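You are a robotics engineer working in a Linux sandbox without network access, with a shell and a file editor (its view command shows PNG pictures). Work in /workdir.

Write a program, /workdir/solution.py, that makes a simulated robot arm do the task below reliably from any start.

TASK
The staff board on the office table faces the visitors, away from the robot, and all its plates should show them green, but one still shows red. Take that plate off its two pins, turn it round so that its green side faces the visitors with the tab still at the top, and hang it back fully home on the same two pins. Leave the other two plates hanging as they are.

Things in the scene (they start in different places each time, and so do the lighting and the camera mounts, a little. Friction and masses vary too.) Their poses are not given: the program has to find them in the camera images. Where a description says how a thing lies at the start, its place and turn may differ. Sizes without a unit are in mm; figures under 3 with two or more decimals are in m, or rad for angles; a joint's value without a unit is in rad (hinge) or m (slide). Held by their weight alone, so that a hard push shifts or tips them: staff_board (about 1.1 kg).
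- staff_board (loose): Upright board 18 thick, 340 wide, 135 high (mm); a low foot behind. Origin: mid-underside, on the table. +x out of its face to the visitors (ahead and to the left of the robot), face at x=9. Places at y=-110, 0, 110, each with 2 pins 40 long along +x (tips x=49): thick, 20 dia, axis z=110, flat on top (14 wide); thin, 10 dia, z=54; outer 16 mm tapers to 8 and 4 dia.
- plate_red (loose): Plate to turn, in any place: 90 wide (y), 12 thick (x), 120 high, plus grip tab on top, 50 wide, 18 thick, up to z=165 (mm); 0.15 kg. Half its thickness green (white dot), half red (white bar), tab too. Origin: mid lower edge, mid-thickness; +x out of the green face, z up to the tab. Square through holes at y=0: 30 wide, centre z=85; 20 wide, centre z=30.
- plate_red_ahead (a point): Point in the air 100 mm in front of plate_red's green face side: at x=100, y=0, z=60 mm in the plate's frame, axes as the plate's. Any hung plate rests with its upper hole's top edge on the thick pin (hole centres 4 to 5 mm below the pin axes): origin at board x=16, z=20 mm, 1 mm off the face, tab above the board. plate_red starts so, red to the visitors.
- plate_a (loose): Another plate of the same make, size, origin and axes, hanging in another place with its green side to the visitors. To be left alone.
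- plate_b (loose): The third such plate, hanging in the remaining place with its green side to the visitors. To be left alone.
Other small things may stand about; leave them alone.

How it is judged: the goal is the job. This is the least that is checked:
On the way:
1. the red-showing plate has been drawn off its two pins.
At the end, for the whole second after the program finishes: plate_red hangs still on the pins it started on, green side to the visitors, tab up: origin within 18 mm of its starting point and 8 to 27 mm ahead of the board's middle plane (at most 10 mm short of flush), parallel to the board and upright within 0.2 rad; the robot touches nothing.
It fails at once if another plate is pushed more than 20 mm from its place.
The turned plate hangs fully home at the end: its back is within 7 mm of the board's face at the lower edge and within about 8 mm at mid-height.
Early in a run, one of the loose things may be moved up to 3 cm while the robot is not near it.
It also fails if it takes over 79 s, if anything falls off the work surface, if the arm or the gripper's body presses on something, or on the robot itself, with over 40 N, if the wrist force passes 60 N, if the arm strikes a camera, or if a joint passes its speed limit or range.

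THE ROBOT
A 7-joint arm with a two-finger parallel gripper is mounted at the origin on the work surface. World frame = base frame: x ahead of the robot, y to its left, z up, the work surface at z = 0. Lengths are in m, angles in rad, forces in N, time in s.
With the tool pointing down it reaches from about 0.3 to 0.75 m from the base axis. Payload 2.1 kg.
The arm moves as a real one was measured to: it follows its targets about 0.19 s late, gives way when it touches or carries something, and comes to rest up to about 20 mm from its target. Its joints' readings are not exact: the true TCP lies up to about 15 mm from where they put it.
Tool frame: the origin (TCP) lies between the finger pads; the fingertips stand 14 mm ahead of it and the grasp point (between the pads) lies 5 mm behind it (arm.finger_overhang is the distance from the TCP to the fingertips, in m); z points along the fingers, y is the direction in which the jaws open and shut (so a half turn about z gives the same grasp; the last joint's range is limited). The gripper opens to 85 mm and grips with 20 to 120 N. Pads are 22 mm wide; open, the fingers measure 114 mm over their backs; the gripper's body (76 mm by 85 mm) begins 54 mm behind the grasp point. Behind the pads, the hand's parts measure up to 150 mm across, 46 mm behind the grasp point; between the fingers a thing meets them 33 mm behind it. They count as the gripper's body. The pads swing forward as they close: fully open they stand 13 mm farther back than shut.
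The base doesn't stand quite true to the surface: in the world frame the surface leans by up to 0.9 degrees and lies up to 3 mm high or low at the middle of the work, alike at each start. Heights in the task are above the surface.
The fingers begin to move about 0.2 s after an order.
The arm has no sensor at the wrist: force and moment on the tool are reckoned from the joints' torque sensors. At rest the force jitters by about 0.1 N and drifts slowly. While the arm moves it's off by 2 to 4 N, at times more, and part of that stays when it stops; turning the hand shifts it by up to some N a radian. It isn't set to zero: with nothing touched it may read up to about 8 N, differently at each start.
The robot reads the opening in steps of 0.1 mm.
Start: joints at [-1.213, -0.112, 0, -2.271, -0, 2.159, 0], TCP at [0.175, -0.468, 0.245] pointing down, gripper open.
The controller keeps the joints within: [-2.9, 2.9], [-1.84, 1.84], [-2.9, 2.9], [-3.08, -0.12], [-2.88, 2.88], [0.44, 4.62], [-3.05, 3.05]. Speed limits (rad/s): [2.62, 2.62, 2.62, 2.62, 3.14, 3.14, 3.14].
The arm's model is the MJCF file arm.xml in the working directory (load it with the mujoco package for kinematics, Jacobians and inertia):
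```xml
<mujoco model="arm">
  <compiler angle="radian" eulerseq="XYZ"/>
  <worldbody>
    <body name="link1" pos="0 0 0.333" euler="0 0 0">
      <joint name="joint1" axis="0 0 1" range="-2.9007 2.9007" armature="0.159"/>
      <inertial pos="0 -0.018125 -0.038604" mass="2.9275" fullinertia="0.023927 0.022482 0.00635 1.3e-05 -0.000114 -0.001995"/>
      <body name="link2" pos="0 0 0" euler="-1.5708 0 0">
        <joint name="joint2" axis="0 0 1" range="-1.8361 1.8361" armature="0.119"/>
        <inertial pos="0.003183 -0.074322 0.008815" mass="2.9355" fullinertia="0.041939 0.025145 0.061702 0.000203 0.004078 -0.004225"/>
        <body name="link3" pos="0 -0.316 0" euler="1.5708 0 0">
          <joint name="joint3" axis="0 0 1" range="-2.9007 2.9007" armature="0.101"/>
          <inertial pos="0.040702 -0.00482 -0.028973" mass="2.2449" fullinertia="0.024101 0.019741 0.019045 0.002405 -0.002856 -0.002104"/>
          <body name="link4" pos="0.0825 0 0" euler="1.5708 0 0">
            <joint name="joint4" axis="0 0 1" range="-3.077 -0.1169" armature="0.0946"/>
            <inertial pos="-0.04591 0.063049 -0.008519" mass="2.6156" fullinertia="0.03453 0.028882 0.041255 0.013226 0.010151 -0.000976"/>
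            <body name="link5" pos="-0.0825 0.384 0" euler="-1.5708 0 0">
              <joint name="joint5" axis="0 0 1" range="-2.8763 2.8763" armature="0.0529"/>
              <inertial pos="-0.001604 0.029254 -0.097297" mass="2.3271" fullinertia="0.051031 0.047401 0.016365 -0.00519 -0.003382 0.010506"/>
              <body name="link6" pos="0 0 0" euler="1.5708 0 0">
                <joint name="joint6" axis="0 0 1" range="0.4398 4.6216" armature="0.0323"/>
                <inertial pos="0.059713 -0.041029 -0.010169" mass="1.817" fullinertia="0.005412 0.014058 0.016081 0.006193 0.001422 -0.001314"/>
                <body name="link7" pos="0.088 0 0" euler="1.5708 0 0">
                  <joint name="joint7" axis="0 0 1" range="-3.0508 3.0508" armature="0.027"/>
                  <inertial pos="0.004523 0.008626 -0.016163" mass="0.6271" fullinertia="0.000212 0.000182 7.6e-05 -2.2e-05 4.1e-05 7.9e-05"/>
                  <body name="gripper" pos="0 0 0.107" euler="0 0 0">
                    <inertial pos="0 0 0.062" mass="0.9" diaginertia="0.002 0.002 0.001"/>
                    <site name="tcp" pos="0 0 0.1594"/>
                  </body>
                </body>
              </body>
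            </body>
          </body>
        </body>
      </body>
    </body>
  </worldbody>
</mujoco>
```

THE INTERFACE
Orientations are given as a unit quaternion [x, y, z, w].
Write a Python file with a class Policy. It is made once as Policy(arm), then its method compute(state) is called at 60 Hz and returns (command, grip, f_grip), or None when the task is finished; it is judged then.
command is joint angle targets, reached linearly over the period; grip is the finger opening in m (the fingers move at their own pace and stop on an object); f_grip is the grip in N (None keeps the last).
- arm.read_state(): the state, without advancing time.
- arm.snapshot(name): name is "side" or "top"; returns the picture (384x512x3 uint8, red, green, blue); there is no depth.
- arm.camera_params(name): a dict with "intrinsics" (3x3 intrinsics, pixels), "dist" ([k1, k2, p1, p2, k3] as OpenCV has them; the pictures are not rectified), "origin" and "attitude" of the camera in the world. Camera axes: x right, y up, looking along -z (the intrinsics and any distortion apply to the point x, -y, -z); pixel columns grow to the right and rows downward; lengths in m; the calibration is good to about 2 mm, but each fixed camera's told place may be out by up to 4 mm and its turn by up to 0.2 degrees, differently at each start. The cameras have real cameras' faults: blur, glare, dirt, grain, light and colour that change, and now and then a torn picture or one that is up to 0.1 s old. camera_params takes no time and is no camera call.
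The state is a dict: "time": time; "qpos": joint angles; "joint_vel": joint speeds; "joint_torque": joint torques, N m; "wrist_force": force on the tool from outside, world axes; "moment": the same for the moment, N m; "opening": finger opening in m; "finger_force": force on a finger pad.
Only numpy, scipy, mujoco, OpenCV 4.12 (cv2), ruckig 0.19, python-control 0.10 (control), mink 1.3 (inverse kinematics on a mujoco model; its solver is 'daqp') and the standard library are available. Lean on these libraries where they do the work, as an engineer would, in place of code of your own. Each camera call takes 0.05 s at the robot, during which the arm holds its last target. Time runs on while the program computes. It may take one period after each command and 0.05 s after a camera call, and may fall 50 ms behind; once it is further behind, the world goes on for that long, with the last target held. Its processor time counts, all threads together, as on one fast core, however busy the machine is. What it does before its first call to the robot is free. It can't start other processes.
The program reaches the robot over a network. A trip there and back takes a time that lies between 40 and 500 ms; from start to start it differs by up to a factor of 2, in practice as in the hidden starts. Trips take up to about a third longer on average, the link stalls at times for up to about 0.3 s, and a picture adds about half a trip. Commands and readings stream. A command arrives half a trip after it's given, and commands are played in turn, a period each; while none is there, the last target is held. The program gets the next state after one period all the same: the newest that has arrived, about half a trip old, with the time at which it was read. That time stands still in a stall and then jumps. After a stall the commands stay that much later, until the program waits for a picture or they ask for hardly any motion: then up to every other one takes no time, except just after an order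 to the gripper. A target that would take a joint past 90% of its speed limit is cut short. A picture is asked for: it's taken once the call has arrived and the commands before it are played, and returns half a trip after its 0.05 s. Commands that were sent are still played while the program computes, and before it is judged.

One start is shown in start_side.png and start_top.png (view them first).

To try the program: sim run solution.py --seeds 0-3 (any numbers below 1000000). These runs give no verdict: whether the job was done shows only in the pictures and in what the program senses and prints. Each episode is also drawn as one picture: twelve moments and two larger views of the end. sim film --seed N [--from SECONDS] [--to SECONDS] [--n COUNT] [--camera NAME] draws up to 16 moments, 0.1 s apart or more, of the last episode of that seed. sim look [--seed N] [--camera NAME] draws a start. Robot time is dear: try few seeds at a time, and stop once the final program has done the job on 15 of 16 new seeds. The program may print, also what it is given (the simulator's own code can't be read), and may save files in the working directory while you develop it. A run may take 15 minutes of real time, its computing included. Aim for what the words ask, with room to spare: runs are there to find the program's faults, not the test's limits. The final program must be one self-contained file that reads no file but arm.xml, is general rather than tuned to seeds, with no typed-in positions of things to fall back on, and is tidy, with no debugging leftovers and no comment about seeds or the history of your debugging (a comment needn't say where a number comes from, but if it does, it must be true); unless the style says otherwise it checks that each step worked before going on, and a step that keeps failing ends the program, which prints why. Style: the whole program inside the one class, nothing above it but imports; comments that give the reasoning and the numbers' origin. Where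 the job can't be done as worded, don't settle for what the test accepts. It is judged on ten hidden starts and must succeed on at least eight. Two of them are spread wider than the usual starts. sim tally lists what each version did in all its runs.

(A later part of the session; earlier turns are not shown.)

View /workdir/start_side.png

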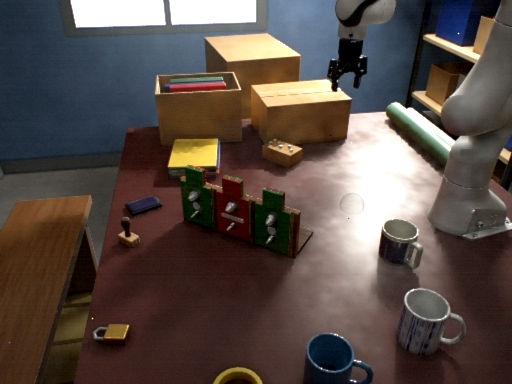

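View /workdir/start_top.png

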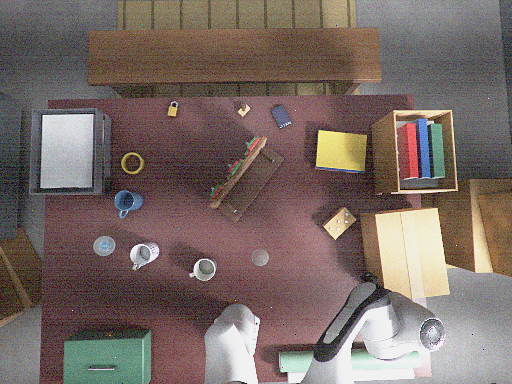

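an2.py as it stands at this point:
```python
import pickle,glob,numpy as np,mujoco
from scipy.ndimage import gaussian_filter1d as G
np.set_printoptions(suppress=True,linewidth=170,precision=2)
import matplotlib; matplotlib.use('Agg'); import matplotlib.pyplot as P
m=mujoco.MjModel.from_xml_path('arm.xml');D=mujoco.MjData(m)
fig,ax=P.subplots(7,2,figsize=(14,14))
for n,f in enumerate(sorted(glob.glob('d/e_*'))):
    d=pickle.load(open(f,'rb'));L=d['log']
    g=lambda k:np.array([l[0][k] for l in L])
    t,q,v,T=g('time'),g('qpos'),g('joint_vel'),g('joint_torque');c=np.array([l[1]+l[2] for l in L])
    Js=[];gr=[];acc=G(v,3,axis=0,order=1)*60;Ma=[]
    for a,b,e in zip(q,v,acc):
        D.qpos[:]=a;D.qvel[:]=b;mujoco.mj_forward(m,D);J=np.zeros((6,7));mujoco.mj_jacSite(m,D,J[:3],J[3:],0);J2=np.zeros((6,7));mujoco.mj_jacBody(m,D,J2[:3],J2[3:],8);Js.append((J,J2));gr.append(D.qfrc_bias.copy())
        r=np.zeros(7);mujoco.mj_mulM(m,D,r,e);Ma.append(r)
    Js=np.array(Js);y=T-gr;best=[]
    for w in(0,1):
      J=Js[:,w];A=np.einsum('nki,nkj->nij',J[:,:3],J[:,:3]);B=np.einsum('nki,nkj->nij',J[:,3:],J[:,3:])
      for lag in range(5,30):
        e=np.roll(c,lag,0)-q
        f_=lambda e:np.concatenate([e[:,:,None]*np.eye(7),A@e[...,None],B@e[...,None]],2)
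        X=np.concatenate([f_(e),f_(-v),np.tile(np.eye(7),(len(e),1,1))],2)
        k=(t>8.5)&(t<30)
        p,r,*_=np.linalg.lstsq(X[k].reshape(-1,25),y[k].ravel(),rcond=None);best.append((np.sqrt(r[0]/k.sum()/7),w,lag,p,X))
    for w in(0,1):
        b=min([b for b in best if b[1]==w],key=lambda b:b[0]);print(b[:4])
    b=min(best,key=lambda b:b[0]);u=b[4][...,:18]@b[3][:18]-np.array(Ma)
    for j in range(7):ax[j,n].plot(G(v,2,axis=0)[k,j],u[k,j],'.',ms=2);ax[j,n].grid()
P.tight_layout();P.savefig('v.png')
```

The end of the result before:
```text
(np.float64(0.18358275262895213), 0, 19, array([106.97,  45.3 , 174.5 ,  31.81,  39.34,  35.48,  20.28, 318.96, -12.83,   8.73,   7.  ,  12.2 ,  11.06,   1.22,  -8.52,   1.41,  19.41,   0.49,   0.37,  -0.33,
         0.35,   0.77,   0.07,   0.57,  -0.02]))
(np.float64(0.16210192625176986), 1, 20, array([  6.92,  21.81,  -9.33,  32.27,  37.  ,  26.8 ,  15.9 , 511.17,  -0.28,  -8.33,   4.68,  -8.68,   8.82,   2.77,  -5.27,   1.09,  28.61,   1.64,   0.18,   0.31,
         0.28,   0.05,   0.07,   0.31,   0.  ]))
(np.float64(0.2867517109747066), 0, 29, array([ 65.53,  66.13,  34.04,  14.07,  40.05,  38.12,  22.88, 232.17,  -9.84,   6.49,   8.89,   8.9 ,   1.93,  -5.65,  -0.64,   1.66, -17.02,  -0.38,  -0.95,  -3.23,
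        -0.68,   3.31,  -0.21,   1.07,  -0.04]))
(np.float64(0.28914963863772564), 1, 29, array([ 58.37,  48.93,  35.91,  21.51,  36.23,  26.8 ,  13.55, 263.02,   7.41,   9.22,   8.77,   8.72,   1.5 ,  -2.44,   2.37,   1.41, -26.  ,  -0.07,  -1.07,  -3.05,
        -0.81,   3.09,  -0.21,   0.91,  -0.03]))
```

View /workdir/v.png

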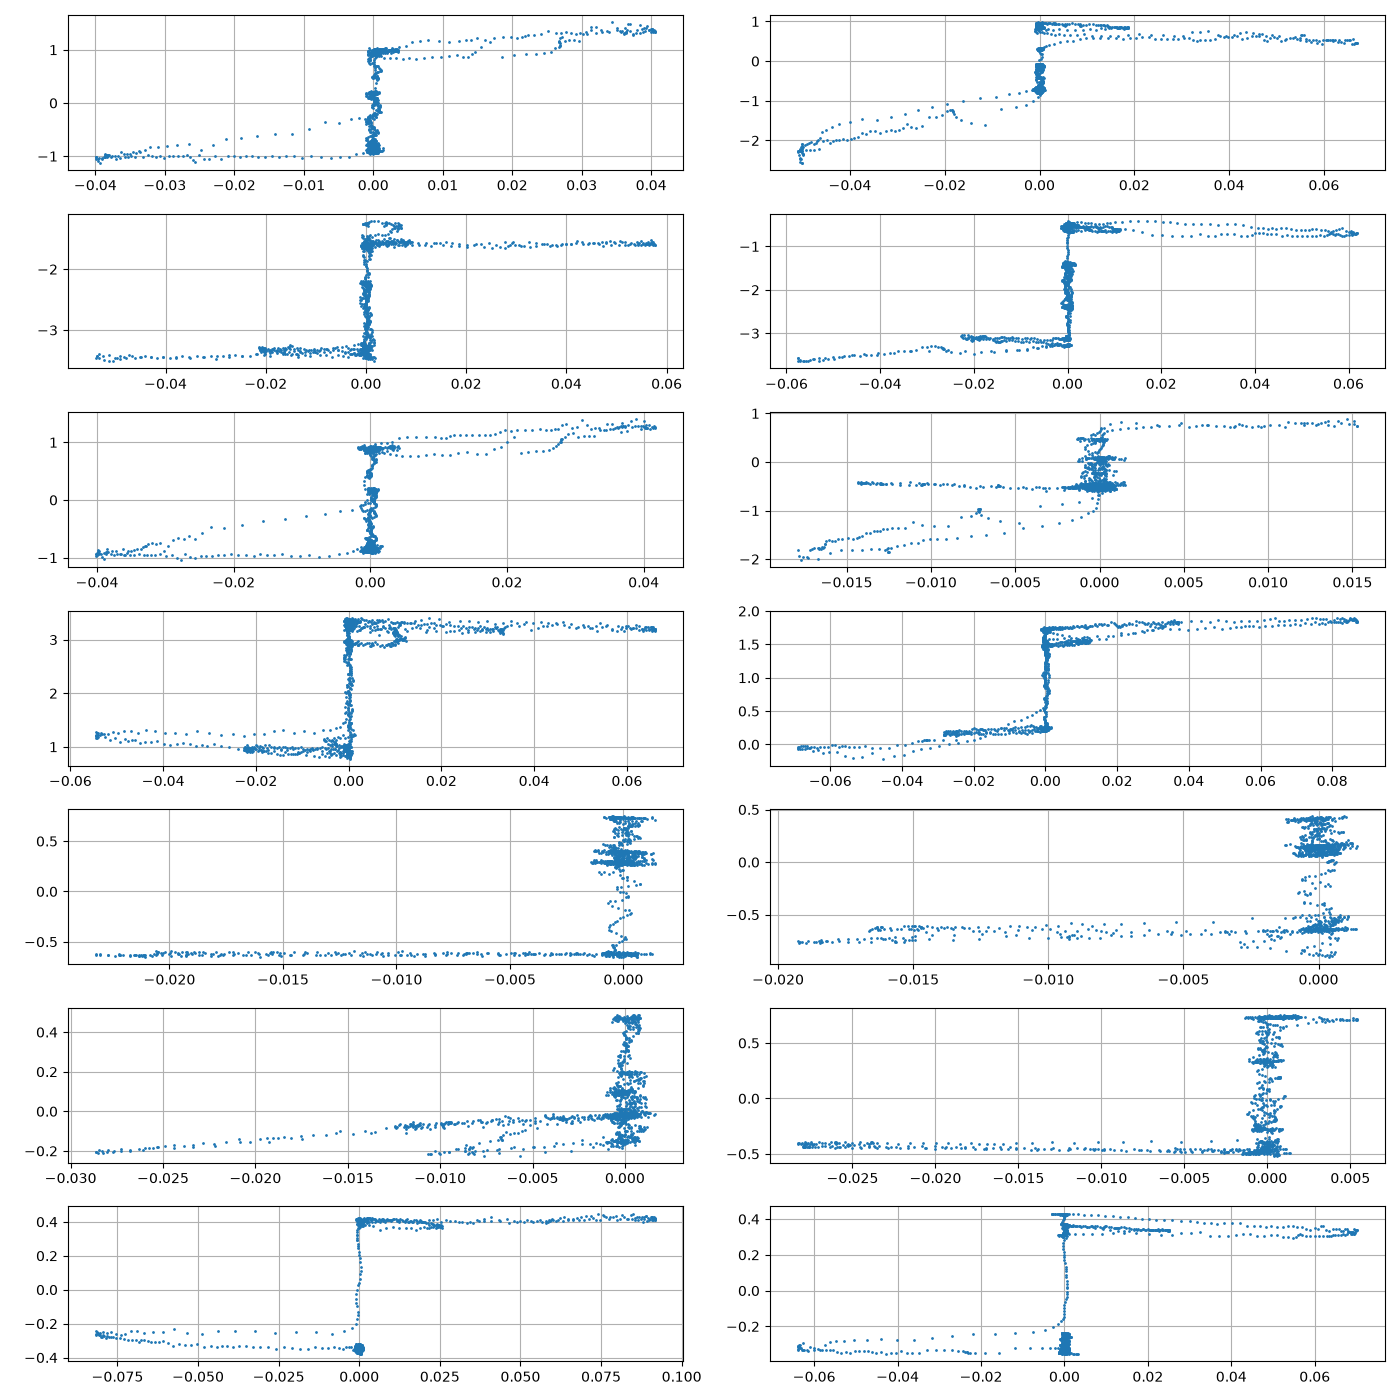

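```bash
cd /workdir; cat > an3.py <<'E'
import pickle,glob,numpy as np,mujoco
from scipy.ndimage import gaussian_filter1d as G
np.set_printoptions(suppress=True,linewidth=170,precision=2)
import matplotlib; matplotlib.use('Agg'); import matplotlib.pyplot as P
m=mujoco.MjModel.from_xml_path('arm.xml');D=mujoco.MjData(m)
fig,ax=P.subplots(7,4,figsize=(20,14))
for n,f in enumerate(sorted(glob.glob('d/e_*'))):
    d=pickle.load(open(f,'rb'));L=d['log']
    g=lambda k:np.array([l[0][k] for l in L])
    t,q,v,T=g('time'),g('qpos'),g('joint_vel'),g('joint_torque');c=np.array([l[1]+l[2] for l in L])
    for off in(-.107,.16,0):
      Js=[];gr=[]
      for a,b in zip(q,v):
        D.qpos[:]=a;D.qvel[:]=b;mujoco.mj_forward(m,D);J=np.zeros((6,7));mujoco.mj_jac(m,D,J[:3],J[3:],D.xpos[8]+off*D.xmat[8][2::3],8);Js.append(J);gr.append(D.qfrc_bias.copy())
      J=np.array(Js);y=T-gr
      A=np.einsum('nki,nkj->nij',J[:,:3],J[:,:3]);B=np.einsum('nki,nkj->nij',J[:,3:],J[:,3:])
      e=np.roll(c,[15,22][n],0)-q
      f_=lambda e:np.concatenate([e[:,:,None]*np.eye(7),A@e[...,None],B@e[...,None]],2)
      X=np.concatenate([f_(e),np.tile(np.eye(7),(len(e),1,1))],2)
      k=(t>8)&(abs(G(v,3,axis=0)).max(1)<.003)&(abs(np.roll(c,10,0)-np.roll(c,35,0)).max(1)<.003)
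      p,r,*_=np.linalg.lstsq(X[k].reshape(-1,16),y[k].ravel(),rcond=None);print(off,np.sqrt(r[0]/k.sum()/7),p)
    u=f_(e)@[40,30,50,25,35,25,10,400,15]-f_(G(v,1,axis=0))@[4,6,5,5,3,2,1,37,2]
    for j in range(7):
        ax[j,n].plot(t,G(y,2,axis=0)[:,j],t,u[:,j]);ax[j,n].grid();ax[j,n].set_ylim(np.percentile(u[:,j],[5,95])+[-1,1])
        ax[j,n+2].plot(np.arcsinh(G(v,2,axis=0)[:,j]*50),u[:,j],'.',ms=2);ax[j,n+2].grid();ax[j,n+2].set_ylim(np.percentile(u[:,j],[5,95])+[-.5,.5])
P.tight_layout();P.savefig('v.png')
E
python an3.py
```

View /workdir/v.png

```text
-0.107 0.1914386704053758 [ 40.51  10.06  25.55  51.61  24.44   1.07   9.53 434.3   17.83   0.11   0.04   0.18   0.04   0.13  -0.07   0.03]
0.16 0.24295776664798543 [107.84  46.37   8.59  24.28  42.01  36.51  22.57 414.63 -16.59   0.37   0.09   0.3    0.36   0.08   0.42   0.01]
0 0.16047484122586708 [ 56.54  20.81  15.01  35.94  33.83  17.86  11.87 510.26  11.67   0.19   0.38   0.23  -0.11   0.11   0.09   0.03]
-0.107 0.26555510354724127 [ 43.39  39.28  40.38  27.87  31.14  18.96  12.05 297.13   9.76  -1.06  -2.8   -0.82   2.8   -0.23   0.83  -0.03]
0.16 0.23379410050267593 [ 61.82  70.87  35.49  11.54  43.25  38.94  24.78 317.66 -13.4   -0.88  -2.73  -0.61   2.81  -0.19   0.93  -0.04]
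0 0.234715279576909 [ 50.84  48.66  35.48  20.19  37.81  27.43  13.95 354.96   6.31  -0.98  -2.54  -0.75   2.61  -0.2    0.83  -0.03]
```

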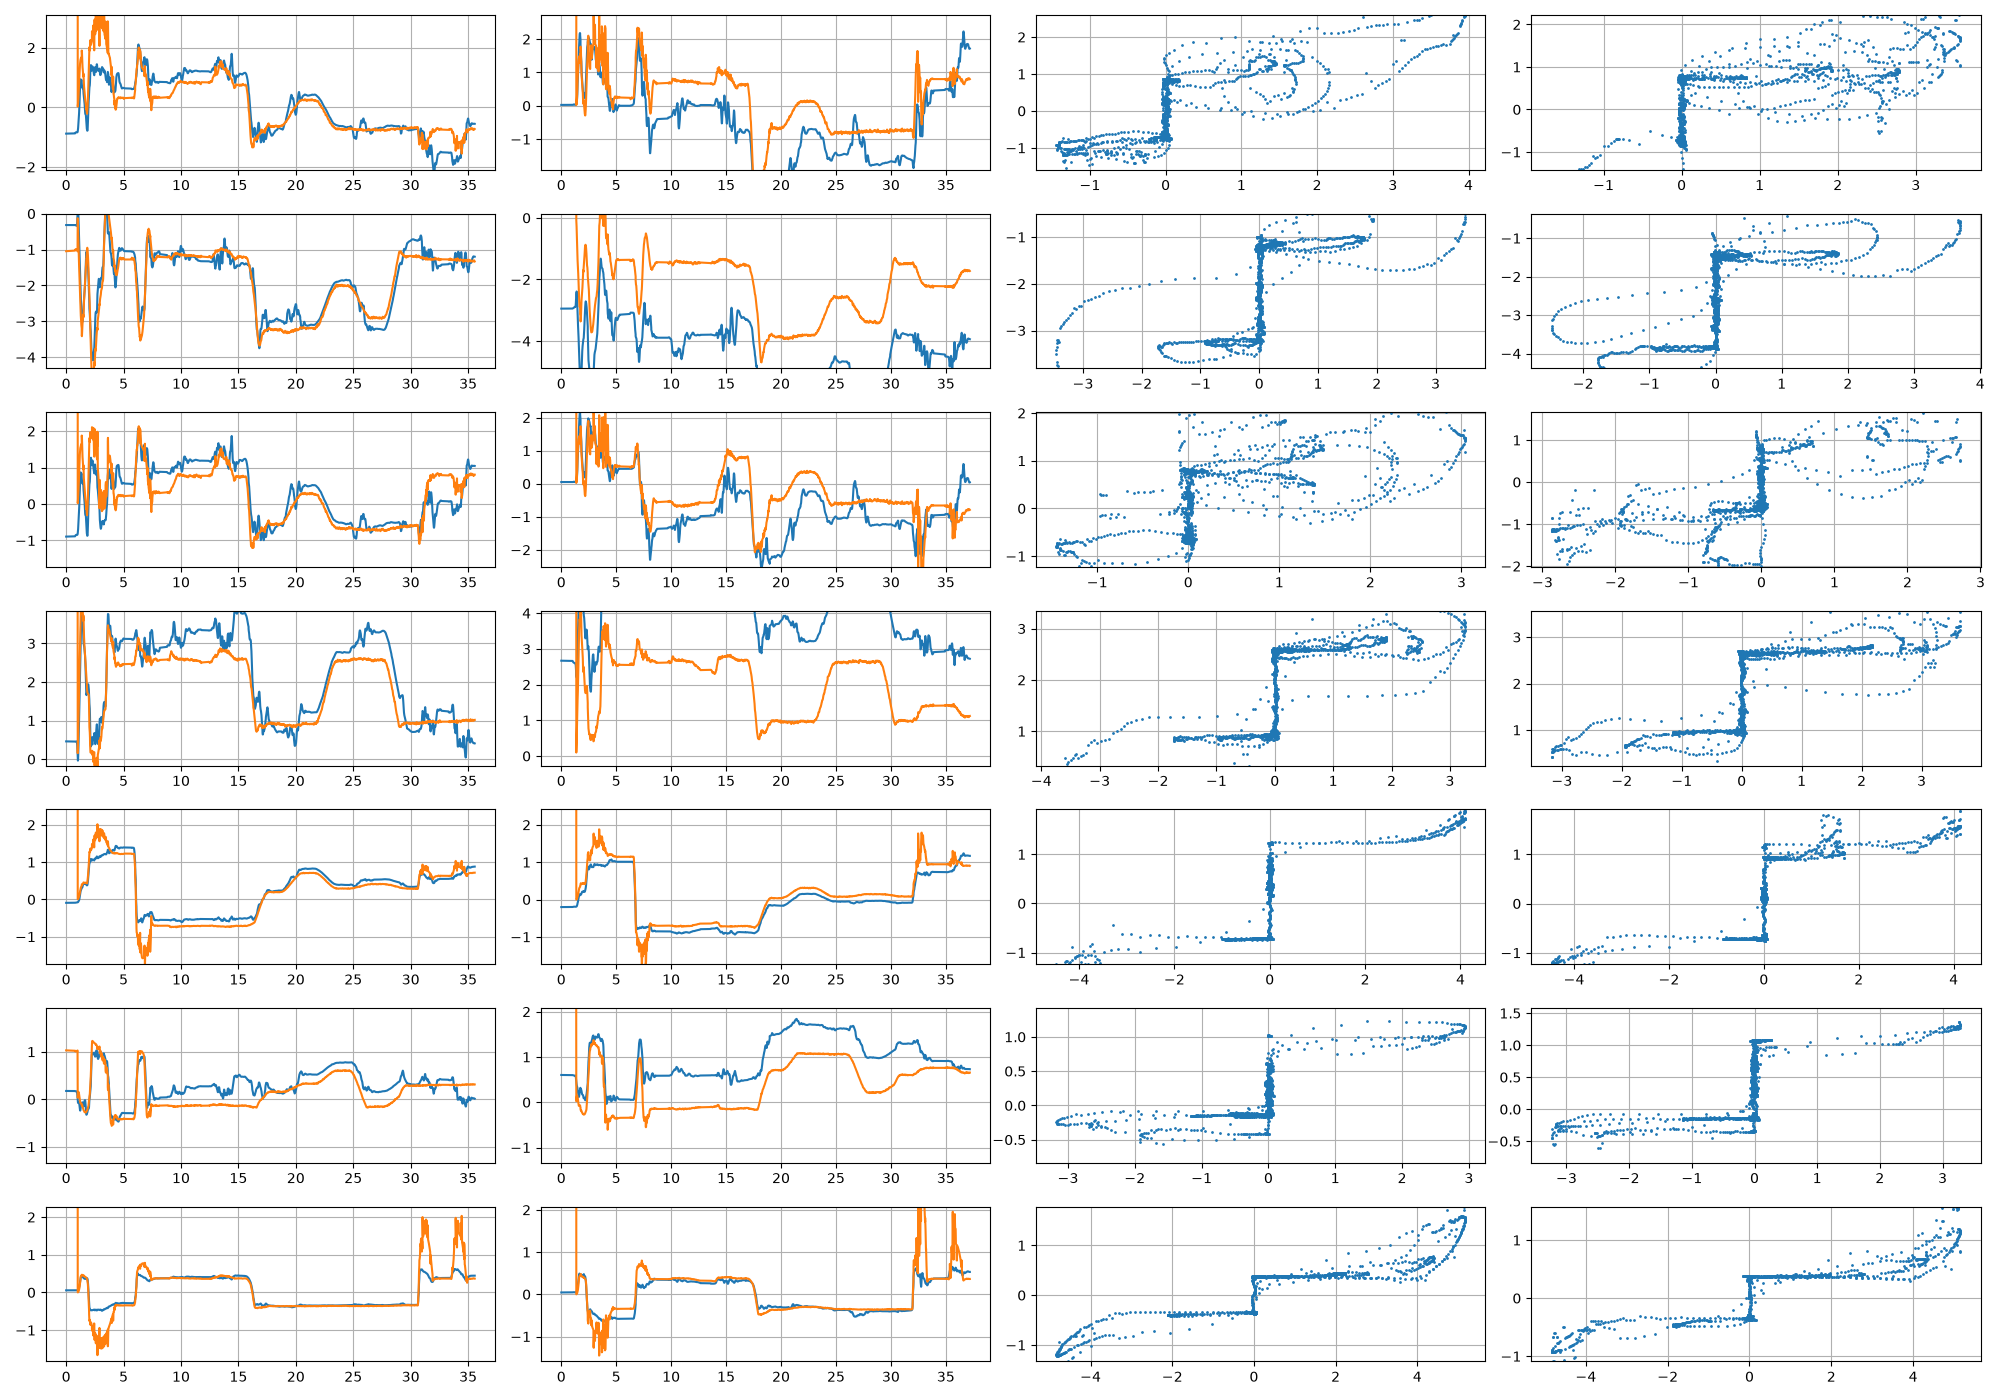

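```bash
cd /workdir; cat > part_vision.py <<'E'
    # ------------------------------------------------------------------ cameras

    @staticmethod
    def frame(pos=(0, 0, 0), rotvec=(0, 0, 0)):
        """4x4 pose from a position and a rotation vector."""
        pose = np.eye(4)
        pose[:3, :3] = cv2.Rodrigues(np.array(rotvec, float))[0]
        pose[:3, 3] = pos
        return pose

    def project(self, name, points):
        """Pixels (column, row) at which a camera sees world points."""
        cam = self.cams[name]
        points = np.asarray(points, float)
        pixels, _ = cv2.projectPoints((points - cam["origin"]).reshape(-1, 3), cam["rvec"],
                                      np.zeros(3), cam["intrinsics"], cam["dist"])
        return pixels.reshape(points.shape[:-1] + (2,))

    def picture(self, name, count=1):
        """Median of some pictures: three cut the grain and outvote a torn one."""
        shots = [self.arm.snapshot(name) for _ in range(count)]
        return np.median(shots, axis=0).astype(np.float32)

    # ------------------------------------------------------------------- shapes
    # A scene is a list of (paint, convex polygon in the world), far ones first.
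    # Polygons of one paint share a colour, which is taken from the picture.
    # Sizes are in mm and are the task's, unless a comment says otherwise.

    @staticmethod
    def placed(pose, points_mm):
        return 1e-3 * np.array(points_mm, float) @ pose[:3, :3].T + pose[:3, 3]

    @staticmethod
    def local_mm(pose, point):
        return 1e3 * (point - pose[:3, 3]) @ pose[:3, :3]

    def box(self, paint, pose, eye, *spans):
        """The faces of a box that look towards the eye; each direction is lit differently."""
        faces = []
        for axis, (at, (low, high)) in enumerate(zip(self.local_mm(pose, eye), spans)):
            if not low <= at <= high:
                face = list(spans)
                face[axis] = (high if at > high else low,)
                faces.append(((paint, axis), self.placed(pose, list(product(*face)))))
        return faces

    def plate_shape(self, pose, eye, front, tag=""):
        """A plate with the colour `front` on the +x side of `pose`."""
        facing = self.local_mm(pose, eye)[0] > 0
        halves = [("red" if front == "green" else "green", -1), (front, 1)]
        faces = []
        for thick, half_width, heights in ((6, 45, (0, 120)), (9, 25, (120, 165))):
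            for colour, side in halves if facing else halves[::-1]:
                faces += self.box(colour + tag, pose, eye, sorted((0, side * thick)),
                                  (-half_width, half_width), heights)
            if thick == 6 and self.local_mm(pose, eye)[0] > 200:
                # The sizes of the white dot and bar were read off pictures.
                mark = ([(6, 12 * c, 55 + 12 * s) for c, s in self.CIRCLE] if front == "green"
                        else list(product([6], (-35, 35), (50, 60))))
                faces.append(("white" + tag, self.placed(pose, mark)))
                for half, z in ((15, 85), (10, 30)):
                    hole = product([6], (-half, half), (z - half, z + half))
                    faces.append(("hole" + tag, self.placed(pose, list(hole))))
        return faces

    def pins_shape(self, board, y, start):
        """The two pins of a place, from x = start to their tips."""
        faces = []
        for z, radius, tip in ((54, 5, 2), (110, 10, 4)):
            rings = [(x, y + r * c, z + r * s) for c, s in self.CIRCLE
                     for x, r in ((start, radius), (33, radius), (49, tip))]
            faces.append(("pin", self.placed(board, rings)))
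        return faces

    def hung(self, board, place):
        """Pose of a plate that hangs home in a place, with the board's axes."""
        return board @ self.frame((0.016, self.PLACES[place], 0.020))

    def board_shape(self, board, eye, fronts):
        """The board and its plates; fronts gives each place's colour, or None if it is empty."""
        wood = self.box("wood", board, eye, (-9, 9), (-170, 170), (0, 135))
        plates, pins = [], []
        for place, front in enumerate(fronts):
            pins += self.pins_shape(board, 1e3 * self.PLACES[place], 22 if front else 9)
            if front:
                plates += self.plate_shape(self.hung(board, place), eye, front)
        if self.local_mm(board, eye)[0] > 16:
            return wood + plates + pins
        # From behind, the board hides all of the plates but what stands above it.
        above = [face for face in plates if self.local_mm(board, face[1])[:, 2].min() > 135]
        return pins + plates + wood + above

    def hand_shape(self, tool, opening):
        """Outline of the black gripper. Its links' sizes were matched to pictures."""
        # The pads ride on 57 mm links, hinged 13 mm off the axis and 88 mm behind the TCP.
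        pad = 500 * opening
        knuckle = np.array([pad + 8, -88 + np.sqrt(57.3 ** 2 - (pad - 5) ** 2)])
        swing = np.arcsin(37.7 / 57.3) - np.arcsin((pad - 5) / 57.3)
        elbow = np.array([30.6 + 31.7 * np.cos(swing - 0.12), -94 + 31.7 * np.sin(swing - 0.12)])
        heel = knuckle + (17.5, -6)
        parts = [[(37.5 * c, 37.5 * s, z) for c, s in self.CIRCLE for z in (-159, -120)],
                 list(product((-30, 30), (-37, 37), (-130, -90)))
                 + list(product((-30, 30), (-20, 20), [-76]))]
        for side in (-1, 1):
            for a, b, half in (((13, -88), knuckle, 19), ((30.6, -94), elbow, 12),
                               (elbow, heel, 13), (heel, knuckle, 13)):
                parts.append([(x, side * (y + 6 * c), z + 6 * s) for x in (-half, half)
                              for y, z in (a, b) for c, s in self.CIRCLE[::2]])
            parts.append([(x, side * (pad + y), knuckle[1] + z) for x in (-11, 11)
                          for y, z in ((0, 7), (0, 45.5), (7, 45.5), (14, 24), (14, 0))])
        return [("hand", self.placed(tool, part)) for part in parts]

    # ------------------------------------------------------------------ fitting

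    @staticmethod
    def band_pass(image):
        """Keeps the edges, and drops grain as well as glare, shade and other slow changes."""
        return cv2.GaussianBlur(image, (0, 0), 0.8) - cv2.GaussianBlur(image, (0, 0), 2.5)

    def window(self, name, points, margin):
        """Pixel rectangle (left, top, right, bottom) round some world points."""
        pixels = self.project(name, points)
        low = np.clip(pixels.min(0) - margin, 0, np.subtract(self.IMAGE_SIZE, 2 * margin))
        high = np.clip(pixels.max(0) + margin, 2 * margin, self.IMAGE_SIZE)
        return (*low.astype(int), *high.astype(int))

    def draw(self, name, scene, window, paints):
        """Oversampled map of paint numbers; 0 is the background."""
        left, top, right, bottom = window
        canvas = np.zeros(((bottom - top) * self.FINE, (right - left) * self.FINE), np.uint8)
        pixels = self.project(name, np.vstack([corners for _, corners in scene]))
        pixels = np.rint((pixels - (left, top) + 0.5) * self.FINE - 0.5).astype(np.int32)
        first = 0
        for paint, corners in scene:
            outline = cv2.convexHull(pixels[first:first + len(corners)])
            first += len(corners)
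            if paint in paints:
                cv2.fillConvexPoly(canvas, outline, paints[paint])
        return canvas

    def shade(self, canvas, colours):
        """The band-passed picture that a paint map gives with these colours."""
        table = np.zeros((256, colours.shape[1]), np.float32)
        table[1:len(colours) + 1] = colours
        size = canvas.shape[1] // self.FINE, canvas.shape[0] // self.FINE
        return np.dstack([self.band_pass(cv2.resize(cv2.LUT(canvas, channel.copy()), size,
                                                    interpolation=cv2.INTER_AREA))
                          for channel in table.T])

    def layers(self, name, scene, window):
        """The scene's paints, and one band-passed coverage picture for each."""
        paints = {paint: i + 1 for i, paint in enumerate(dict(scene))}
        return paints, self.shade(self.draw(name, scene, window, paints), np.eye(len(paints)))

    def search(self, view, params, reach):
        """Whole-pixel shift, up to `reach`, at which a scene best explains a picture."""
        name, image, scene, (left, top, right, bottom) = view
        _, layers = self.layers(name, scene(params), view[3])
        basis = orth(layers.reshape(-1, layers.shape[2])).astype(np.float32)
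        edges = np.pad(np.atleast_3d(self.band_pass(image)), ((reach,) * 2, (reach,) * 2, (0, 0)))
        edges = edges[top:bottom + 2 * reach, left:right + 2 * reach]
        score = sum(cv2.matchTemplate(channel, pattern.reshape(layers.shape[:2]), cv2.TM_CCORR) ** 2
                    for channel in cv2.split(edges) for pattern in basis.T)
        return np.subtract(cv2.minMaxLoc(score)[3], reach)

    def fit(self, views, start, expected, spread, steps, rounds=5):
        """Adjusts a scene's parameters until its drawing matches the pictures.

        A view is (camera, picture, scene as a function of the parameters, window). Colours and
        parameters are solved together by reweighted Gauss-Newton, so neither the light nor
        clutter matters much; `expected` and `spread` hold what the pictures can't tell.
        Returns the parameters and, per view, the correlation of drawing and picture.
        """
        params, steps = np.array(start, float), np.array(steps, float)
        seen = [np.atleast_3d(self.band_pass(image))[top:bottom, left:right]
                for _, image, _, (left, top, right, bottom) in views]
        for _ in range(rounds):
            normal = np.diag(1 / np.square(spread))
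            pull = normal @ (expected - params)
            matches = []
            for (name, _, scene, window), edges in zip(views, seen):
                paints, layers = self.layers(name, scene(params), window)
                near = cv2.dilate(np.abs(layers).max(2), np.ones((3, 3))) > 0.05
                if not near.any():
                    matches.append(0.0)
                    continue
                cover, target = layers[near].astype(float), edges[near]
                weight = np.ones((len(cover), 1))
                for _ in range(3):
                    colours = np.linalg.lstsq(weight * cover, weight * target, rcond=1e-2)[0]
                    miss = target - cover @ colours
                    size = np.mean(miss ** 2, axis=1, keepdims=True)
                    noise = np.median(size) + 1e-9
                    weight = 1 / np.sqrt(1 + size / (6 * noise))
                drawn = cover @ colours
                matches.append(np.sum(drawn * target)
                               / (np.linalg.norm(drawn) * np.linalg.norm(target) + 1e-9))
                basis = orth(weight * cover)
                slopes = []
                for step in np.diag(steps):
                    ahead, behind = (self.shade(self.draw(name, scene(params + d), window, paints),
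                                                colours)[near] for d in (step, -step))
                    slope = weight * (ahead - behind) / (2 * step.sum())
                    slopes.append((slope - basis @ (basis.T @ slope)).ravel())
                slopes = np.array(slopes)
                # Neighbouring pixels and channels err together: count one in fifty.
                normal += slopes @ slopes.T / (50 * noise)
                pull += slopes @ (weight * miss).ravel() / (50 * noise)
            change = np.linalg.solve(normal, pull)
            params += change
            if np.all(np.abs(change) < 0.15 * steps):
                break
        return params, matches

    # ----------------------------------------------------------------- measuring

    def spot_tabs(self, top):
        """Rough board pose and the red plate's place, from the tabs' two-coloured tops."""
        # Green minus red, resampled on the plane of the tabs' tops over the arm's reach.
        cell = 0.003
        xs, ys = np.arange(0.2, 0.9, cell), np.arange(-0.48, 0.48, cell)
        plane = np.stack(np.meshgrid(xs, ys, [self.TAB_TOP], indexing="ij"), -1)[:, :, 0]
        plan = cv2.remap(top[..., 1] - top[..., 0], self.project("top", plane).astype(np.float32),
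                         None, cv2.INTER_LINEAR)
        plan = cv2.GaussianBlur(plan, (0, 0), 0.7) - cv2.GaussianBlur(plan, (0, 0), 4)
        dx, dy = cell * np.mgrid[-11:12, -11:12]
        best = [(-np.inf,)] * 3
        # The board faces "ahead and to the left": that quarter, and a margin on both sides.
        for yaw in np.radians(np.arange(-20, 121, 2)):
            c, s = np.cos(yaw), np.sin(yaw)
            tab = (np.sin(np.pi * np.clip((c * dx + s * dy) / 0.009, -1, 1))
                   * np.clip((0.025 - abs(c * dy - s * dx)) / cell + 0.5, 0, 1))
            green_out = cv2.filter2D(plan, -1, tab / abs(tab).sum())
            places = np.array([
                cv2.warpAffine(green_out, np.array([[1, 0, -c * y / cell], [0, 1, s * y / cell]]),
                               plan.shape[::-1]) for y in self.PLACES])
            for red in range(3):
                votes = places.copy()
                votes[red] *= -1
                _, score, _, (j, i) = cv2.minMaxLoc(votes.min(0) + votes.mean(0))
                best[red] = max(best[red], (score, xs[i] - 0.016 * c, ys[j] - 0.016 * s, yaw))
        red = best.index(max(best))
        _, x, y, yaw = best[red]
        return self.frame((x, y, 0), (0, 0, yaw)), red

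    def across_view(self, name, point):
        """3x2: the world shifts at a point that move its image one pixel right and one down."""
        slopes = (self.project(name, point + 1e-3 * np.eye(3)) - self.project(name, point)) / 1e-3
        return np.linalg.pinv(slopes.T)

    def board_view(self, name, image, pose_of, params, fronts):
        eye = self.cams[name]["origin"]
        corners = self.placed(pose_of(params), list(product((-9, 49), (-170, 170), (0, 185))))
        # The square root lifts the side camera's pictures, which can be nearly black.
        return (name, np.sqrt(image + 1) if name == "side" else image,
                lambda p: self.board_shape(pose_of(p), eye, fronts), self.window(name, corners, 8))

    def measure_board(self, top, side):
        """Finds the board, and shifts the side camera to agree with the top one about it.

        Everything later is measured against the board, so the cameras' errors drop out.
        """
        rough, self.place = self.spot_tabs(top)
        fronts = self.fronts("red")
        across = self.across_view("side", self.placed(rough, (16, 0, 100)))

        # Parameters: x, y, lean (2), turn, and the side camera's error in pixels (2).
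        def from_top(p):
            return rough @ self.frame((0, 0, 0.16)) @ self.frame((p[0], p[1], 0), p[2:5]) \
                @ self.frame((0, 0, -0.16))

        def from_side(p):
            return self.frame(across @ p[5:]) @ from_top(p)

        start = np.zeros(7)
        start[5:] = self.search(self.board_view("side", side, from_side, start, fronts), start, 9)
        views = [self.board_view("top", top, from_top, start, fronts),
                 self.board_view("side", side, from_side, start, fronts)]
        found, matches = self.fit(views, start, start, [0.01, 0.01, 0.008, 0.008, 0.05, 5, 5],
                                  [0.001, 0.001, 0.01, 0.015, 0.01, 0.5, 0.5])
        return from_top(found), across @ found[5:], matches

    def fronts(self, colour):
        return [colour if place == self.place else "green" for place in range(3)]

    def hand_view(self, name, image, empty, tool, opening):
        """The hand as a shadow on the picture taken without it, which hides the clutter."""
        ratio = (image.mean(2) + 3) / (empty.mean(2) + 3)
        fingers = self.placed(tool, list(product((-15, 15), (-75, 75), (-85, 0))))
        left, top, right, bottom = window = self.window(name, fingers, 10)
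        ratio = np.minimum(ratio / np.percentile(ratio[top:bottom, left:right], 70), 1.2)
        return (name, ratio.astype(np.float32),
                lambda p: self.hand_shape(self.frame(p[:3]) @ tool @ self.frame(rotvec=p[3:]),
                                          opening), window)

    def measure_hand(self, views, point):
        """How far the hand really is from where the joints' readings put it."""
        # Each camera's search fixes the two directions across its line of sight.
        rows = [np.linalg.pinv(self.across_view(view[0], point)) for view in views]
        shifts = [self.search(view, np.zeros(6), 10) for view in views]
        start = np.linalg.lstsq(np.vstack(rows), np.hstack(shifts), rcond=0.1)[0]
        return self.fit(views, np.r_[start, 0, 0, 0], np.zeros(6), [0.015] * 3 + [0.01] * 3,
                        [0.001] * 3 + [0.02] * 3)
E
cat > dev.py <<'E'
import pickle,glob,time,cv2,numpy as np,mujoco
np.set_printoptions(suppress=True,linewidth=170,precision=2)
def overlay(s,view,p,raw=None,Z=5,size=None):
    name,im,scene,(l,t,r,b)=view; sc=scene(p)
    c=s.draw(name,sc,view[3],{k:i+1 for i,k in enumerate(dict(sc))})
    im=np.atleast_3d(im if raw is None else raw)[t:b,l:r]*np.ones(3); im=(im-im.min())/(np.percentile(im,99.5)-im.min())
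    im=cv2.resize((255*im.clip(0,1)).astype(np.uint8),c.shape[::-1],interpolation=cv2.INTER_CUBIC)
    e=(c!=np.roll(c,1,0))|(c!=np.roll(c,1,1)); im[e]=im[e]*.4+np.array([0,255,255])*.6
    return im
def sheet(ims,n,f,z=1):
    h=max(i.shape[0] for i in ims);w=max(i.shape[1] for i in ims)
    ims=[np.pad(i,((0,h-i.shape[0]),(0,w-i.shape[1]),(0,0))) for i in ims]
    while len(ims)%n: ims.append(ims[0]*0)
    cv2.imwrite(f,cv2.resize(np.vstack([np.hstack(ims[i:i+n]) for i in range(0,len(ims),n)])[...,::-1],None,fx=z,fy=z,interpolation=cv2.INTER_AREA))
E
cat > t1.py <<'E'
from dev import *
from itertools import product
from scipy.linalg import orth
from scipy.spatial.transform import Rotation
exec('''class V:
    PLACES=(-.11,0,.11);FINE=5;TAB_TOP=.185;IMAGE_SIZE=(512,384)
    CIRCLE=[(np.cos(a),np.sin(a)) for a in np.arange(16)*np.pi/8]
'''+open('part_vision.py').read())
m=mujoco.MjModel.from_xml_path('arm.xml');D=mujoco.MjData(m)
def fk(q):
    D.qpos[:]=q;mujoco.mj_kinematics(m,D);T=np.eye(4);T[:3,3]=D.site_xpos[0];T[:3,:3]=D.site_xmat[0].reshape(3,3);return T
ims=[];hs=[]
for f in sorted(glob.glob('d/[eg]_*')):
    d=pickle.load(open(f,'rb'));s=V();s.cams=d['cam']
    for c in s.cams.values(): c['rvec']=(Rotation.from_quat(c['attitude'])*Rotation.from_rotvec([np.pi,0,0])).inv().as_rotvec()
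    def fit(views,*a,**k):
        r=V.fit(s,views,*a,**k); out.extend(overlay(s,v,r[0]) for v in views); return r
    s.fit=fit
    for k in range(3 if 'im' in d else 1):
        out=ims if k==0 and 'im' in d else []
        I={n:(d['im'][n][k] if 'im' in d else d['shots'][0][2][n]).astype(np.float32) for n in('top','side')}
        t=time.process_time();B,sh,mt=s.measure_board(I['top'],I['side'])
        print(f,s.placed(B,(16,0,170))*1e3,Rotation.from_matrix(B[:3,:3]).as_euler('zyx',degrees=True),sh*1e3,np.array(mt),time.process_time()-t)
    if 'shots' in d:
        s.cams['side']['origin']=s.cams['side']['origin']-sh;out=hs
        for i,ns in((1,('top','side')),(2,('side',)),(3,('side',)),(4,('side',)),(5,('side',))):
            _,st,im=d['shots'][i];T=fk(st['qpos']);t=time.process_time()
            p,mt=s.measure_hand([s.hand_view(n,im[n].astype(np.float32),I[n],T,st['opening']) for n in ns],T[:3,3])
            print('  hand',i,p*1e3,np.linalg.pinv(s.across_view('side',T[:3,3]))@p[:3],np.array(mt),time.process_time()-t)
sheet(ims,2,'v.png',.8);sheet(hs,3,'v2.png')
E
OMP_NUM_THREADS=1 python t1.py
```

View /workdir/v.png

View /workdir/v2.png

```text
d/e_0.67624.pkl [ 620.27 -105.48  170.15] [62.04 -0.23  0.5 ] [-0.91 -0.09  0.23] [0.92 0.76] 0.7898332050000001
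  hand 1 [-0.86  1.41 -5.05  1.37 -0.1  -2.18] [0.4  2.11] [0.21 0.59] 0.06038016300000004
  hand 2 [-3.74  1.4  -8.46  8.52 -0.89 -2.3 ] [1.55 3.32] [0.59] 0.04937951899999993
  hand 3 [-3.83 -0.35 -8.9   5.48 -0.53 -2.57] [1.48 3.19] [0.61] 0.05727581200000009
  hand 4 [ -3.74  -0.19  -7.59  -0.57 -15.21  -9.25] [1.47 2.74] [0.65] 0.054251690999999935
  hand 5 [-4.77 -1.44 -8.81 -7.18  3.22 -2.35] [1.81 2.95] [0.61] 0.05775028300000007
d/e_0.69191.pkl [ 521.49 -114.    170.  ] [50.62  0.2   0.18] [ 2.84  2.14 -4.02] [0.89 0.79] 0.7544995539999999
  hand 1 [ 3.3   2.04 -5.74  1.55 -0.2   5.43] [-1.11  2.35] [0.45 0.47] 0.10944817200000001
  hand 2 [  0.06 -11.68 -15.15  -0.66   0.74  -2.78] [-0.32  3.27] [0.52] 0.05747856200000001
  hand 3 [ 0.72  5.14 -7.67  1.58  0.77  0.96] [-0.03  3.48] [0.51] 0.04679063800000005
  hand 4 [  1.54  -6.55 -11.82   1.49   3.02  -3.58] [-0.69  3.04] [0.59] 0.05423040099999987
  hand 5 [  0.13  -4.9  -10.87  -2.37   0.96  -4.08] [-0.12  2.96] [0.55] 0.05550418100000032
d/g_0.67624.pkl [ 620.27 -105.48  170.15] [62.04 -0.23  0.5 ] [-0.91 -0.09  0.23] [0.92 0.76] 0.779626704
d/g_0.67624.pkl [ 620.61 -105.65  170.14] [62.02 -0.19  0.49] [-1.28 -0.03  0.18] [0.92 0.76] 0.8153791100000003
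d/g_0.67624.pkl [ 620.56 -105.61  170.15] [62.03 -0.22  0.49] [-1.27 -0.05  0.19] [0.92 0.76] 0.8433176730000005
d/g_0.69191.pkl [ 521.49 -114.    170.  ] [50.62  0.2   0.18] [ 2.84  2.14 -4.02] [0.89 0.79] 0.7413036019999995
d/g_0.69191.pkl [ 521.31 -113.93  169.98] [50.57  0.21  0.08] [ 2.93  2.   -3.84] [0.9  0.79] 0.9572142590000006
d/g_0.69191.pkl [ 521.56 -114.08  169.99] [50.64  0.21  0.13] [ 2.77  2.17 -4.05] [0.9  0.79] 0.7661158320000006
d/g_0.69618.pkl [466.56 143.74 170.26] [70.52 -0.03  1.  ] [ 3.98 -3.64  2.74] [0.77 0.77] 0.9150865590000006
d/g_0.69618.pkl [466.28 143.94 170.29] [70.52 -0.11  1.06] [ 4.19 -3.74  2.77] [0.78 0.76] 1.0129539179999991
d/g_0.69618.pkl [466.41 143.82 170.26] [70.44  0.03  0.99] [ 4.17 -3.7   2.74] [0.78 0.77] 1.058290499
d/g_0.69665.pkl [472.8  -57.62 170.01] [48.94  0.37  0.39] [-2.89  0.98 -0.42] [0.88 0.8 ] 1.0605468160000004
d/g_0.69665.pkl [472.84 -57.83 170.03] [48.93  0.33  0.44] [-2.99  1.06 -0.5 ] [0.88 0.8 ] 1.044696986
d/g_0.69665.pkl [473.04 -57.76 170.05] [48.92  0.24  0.44] [-3.36  1.14 -0.48] [0.88 0.8 ] 0.9084578590000003
```

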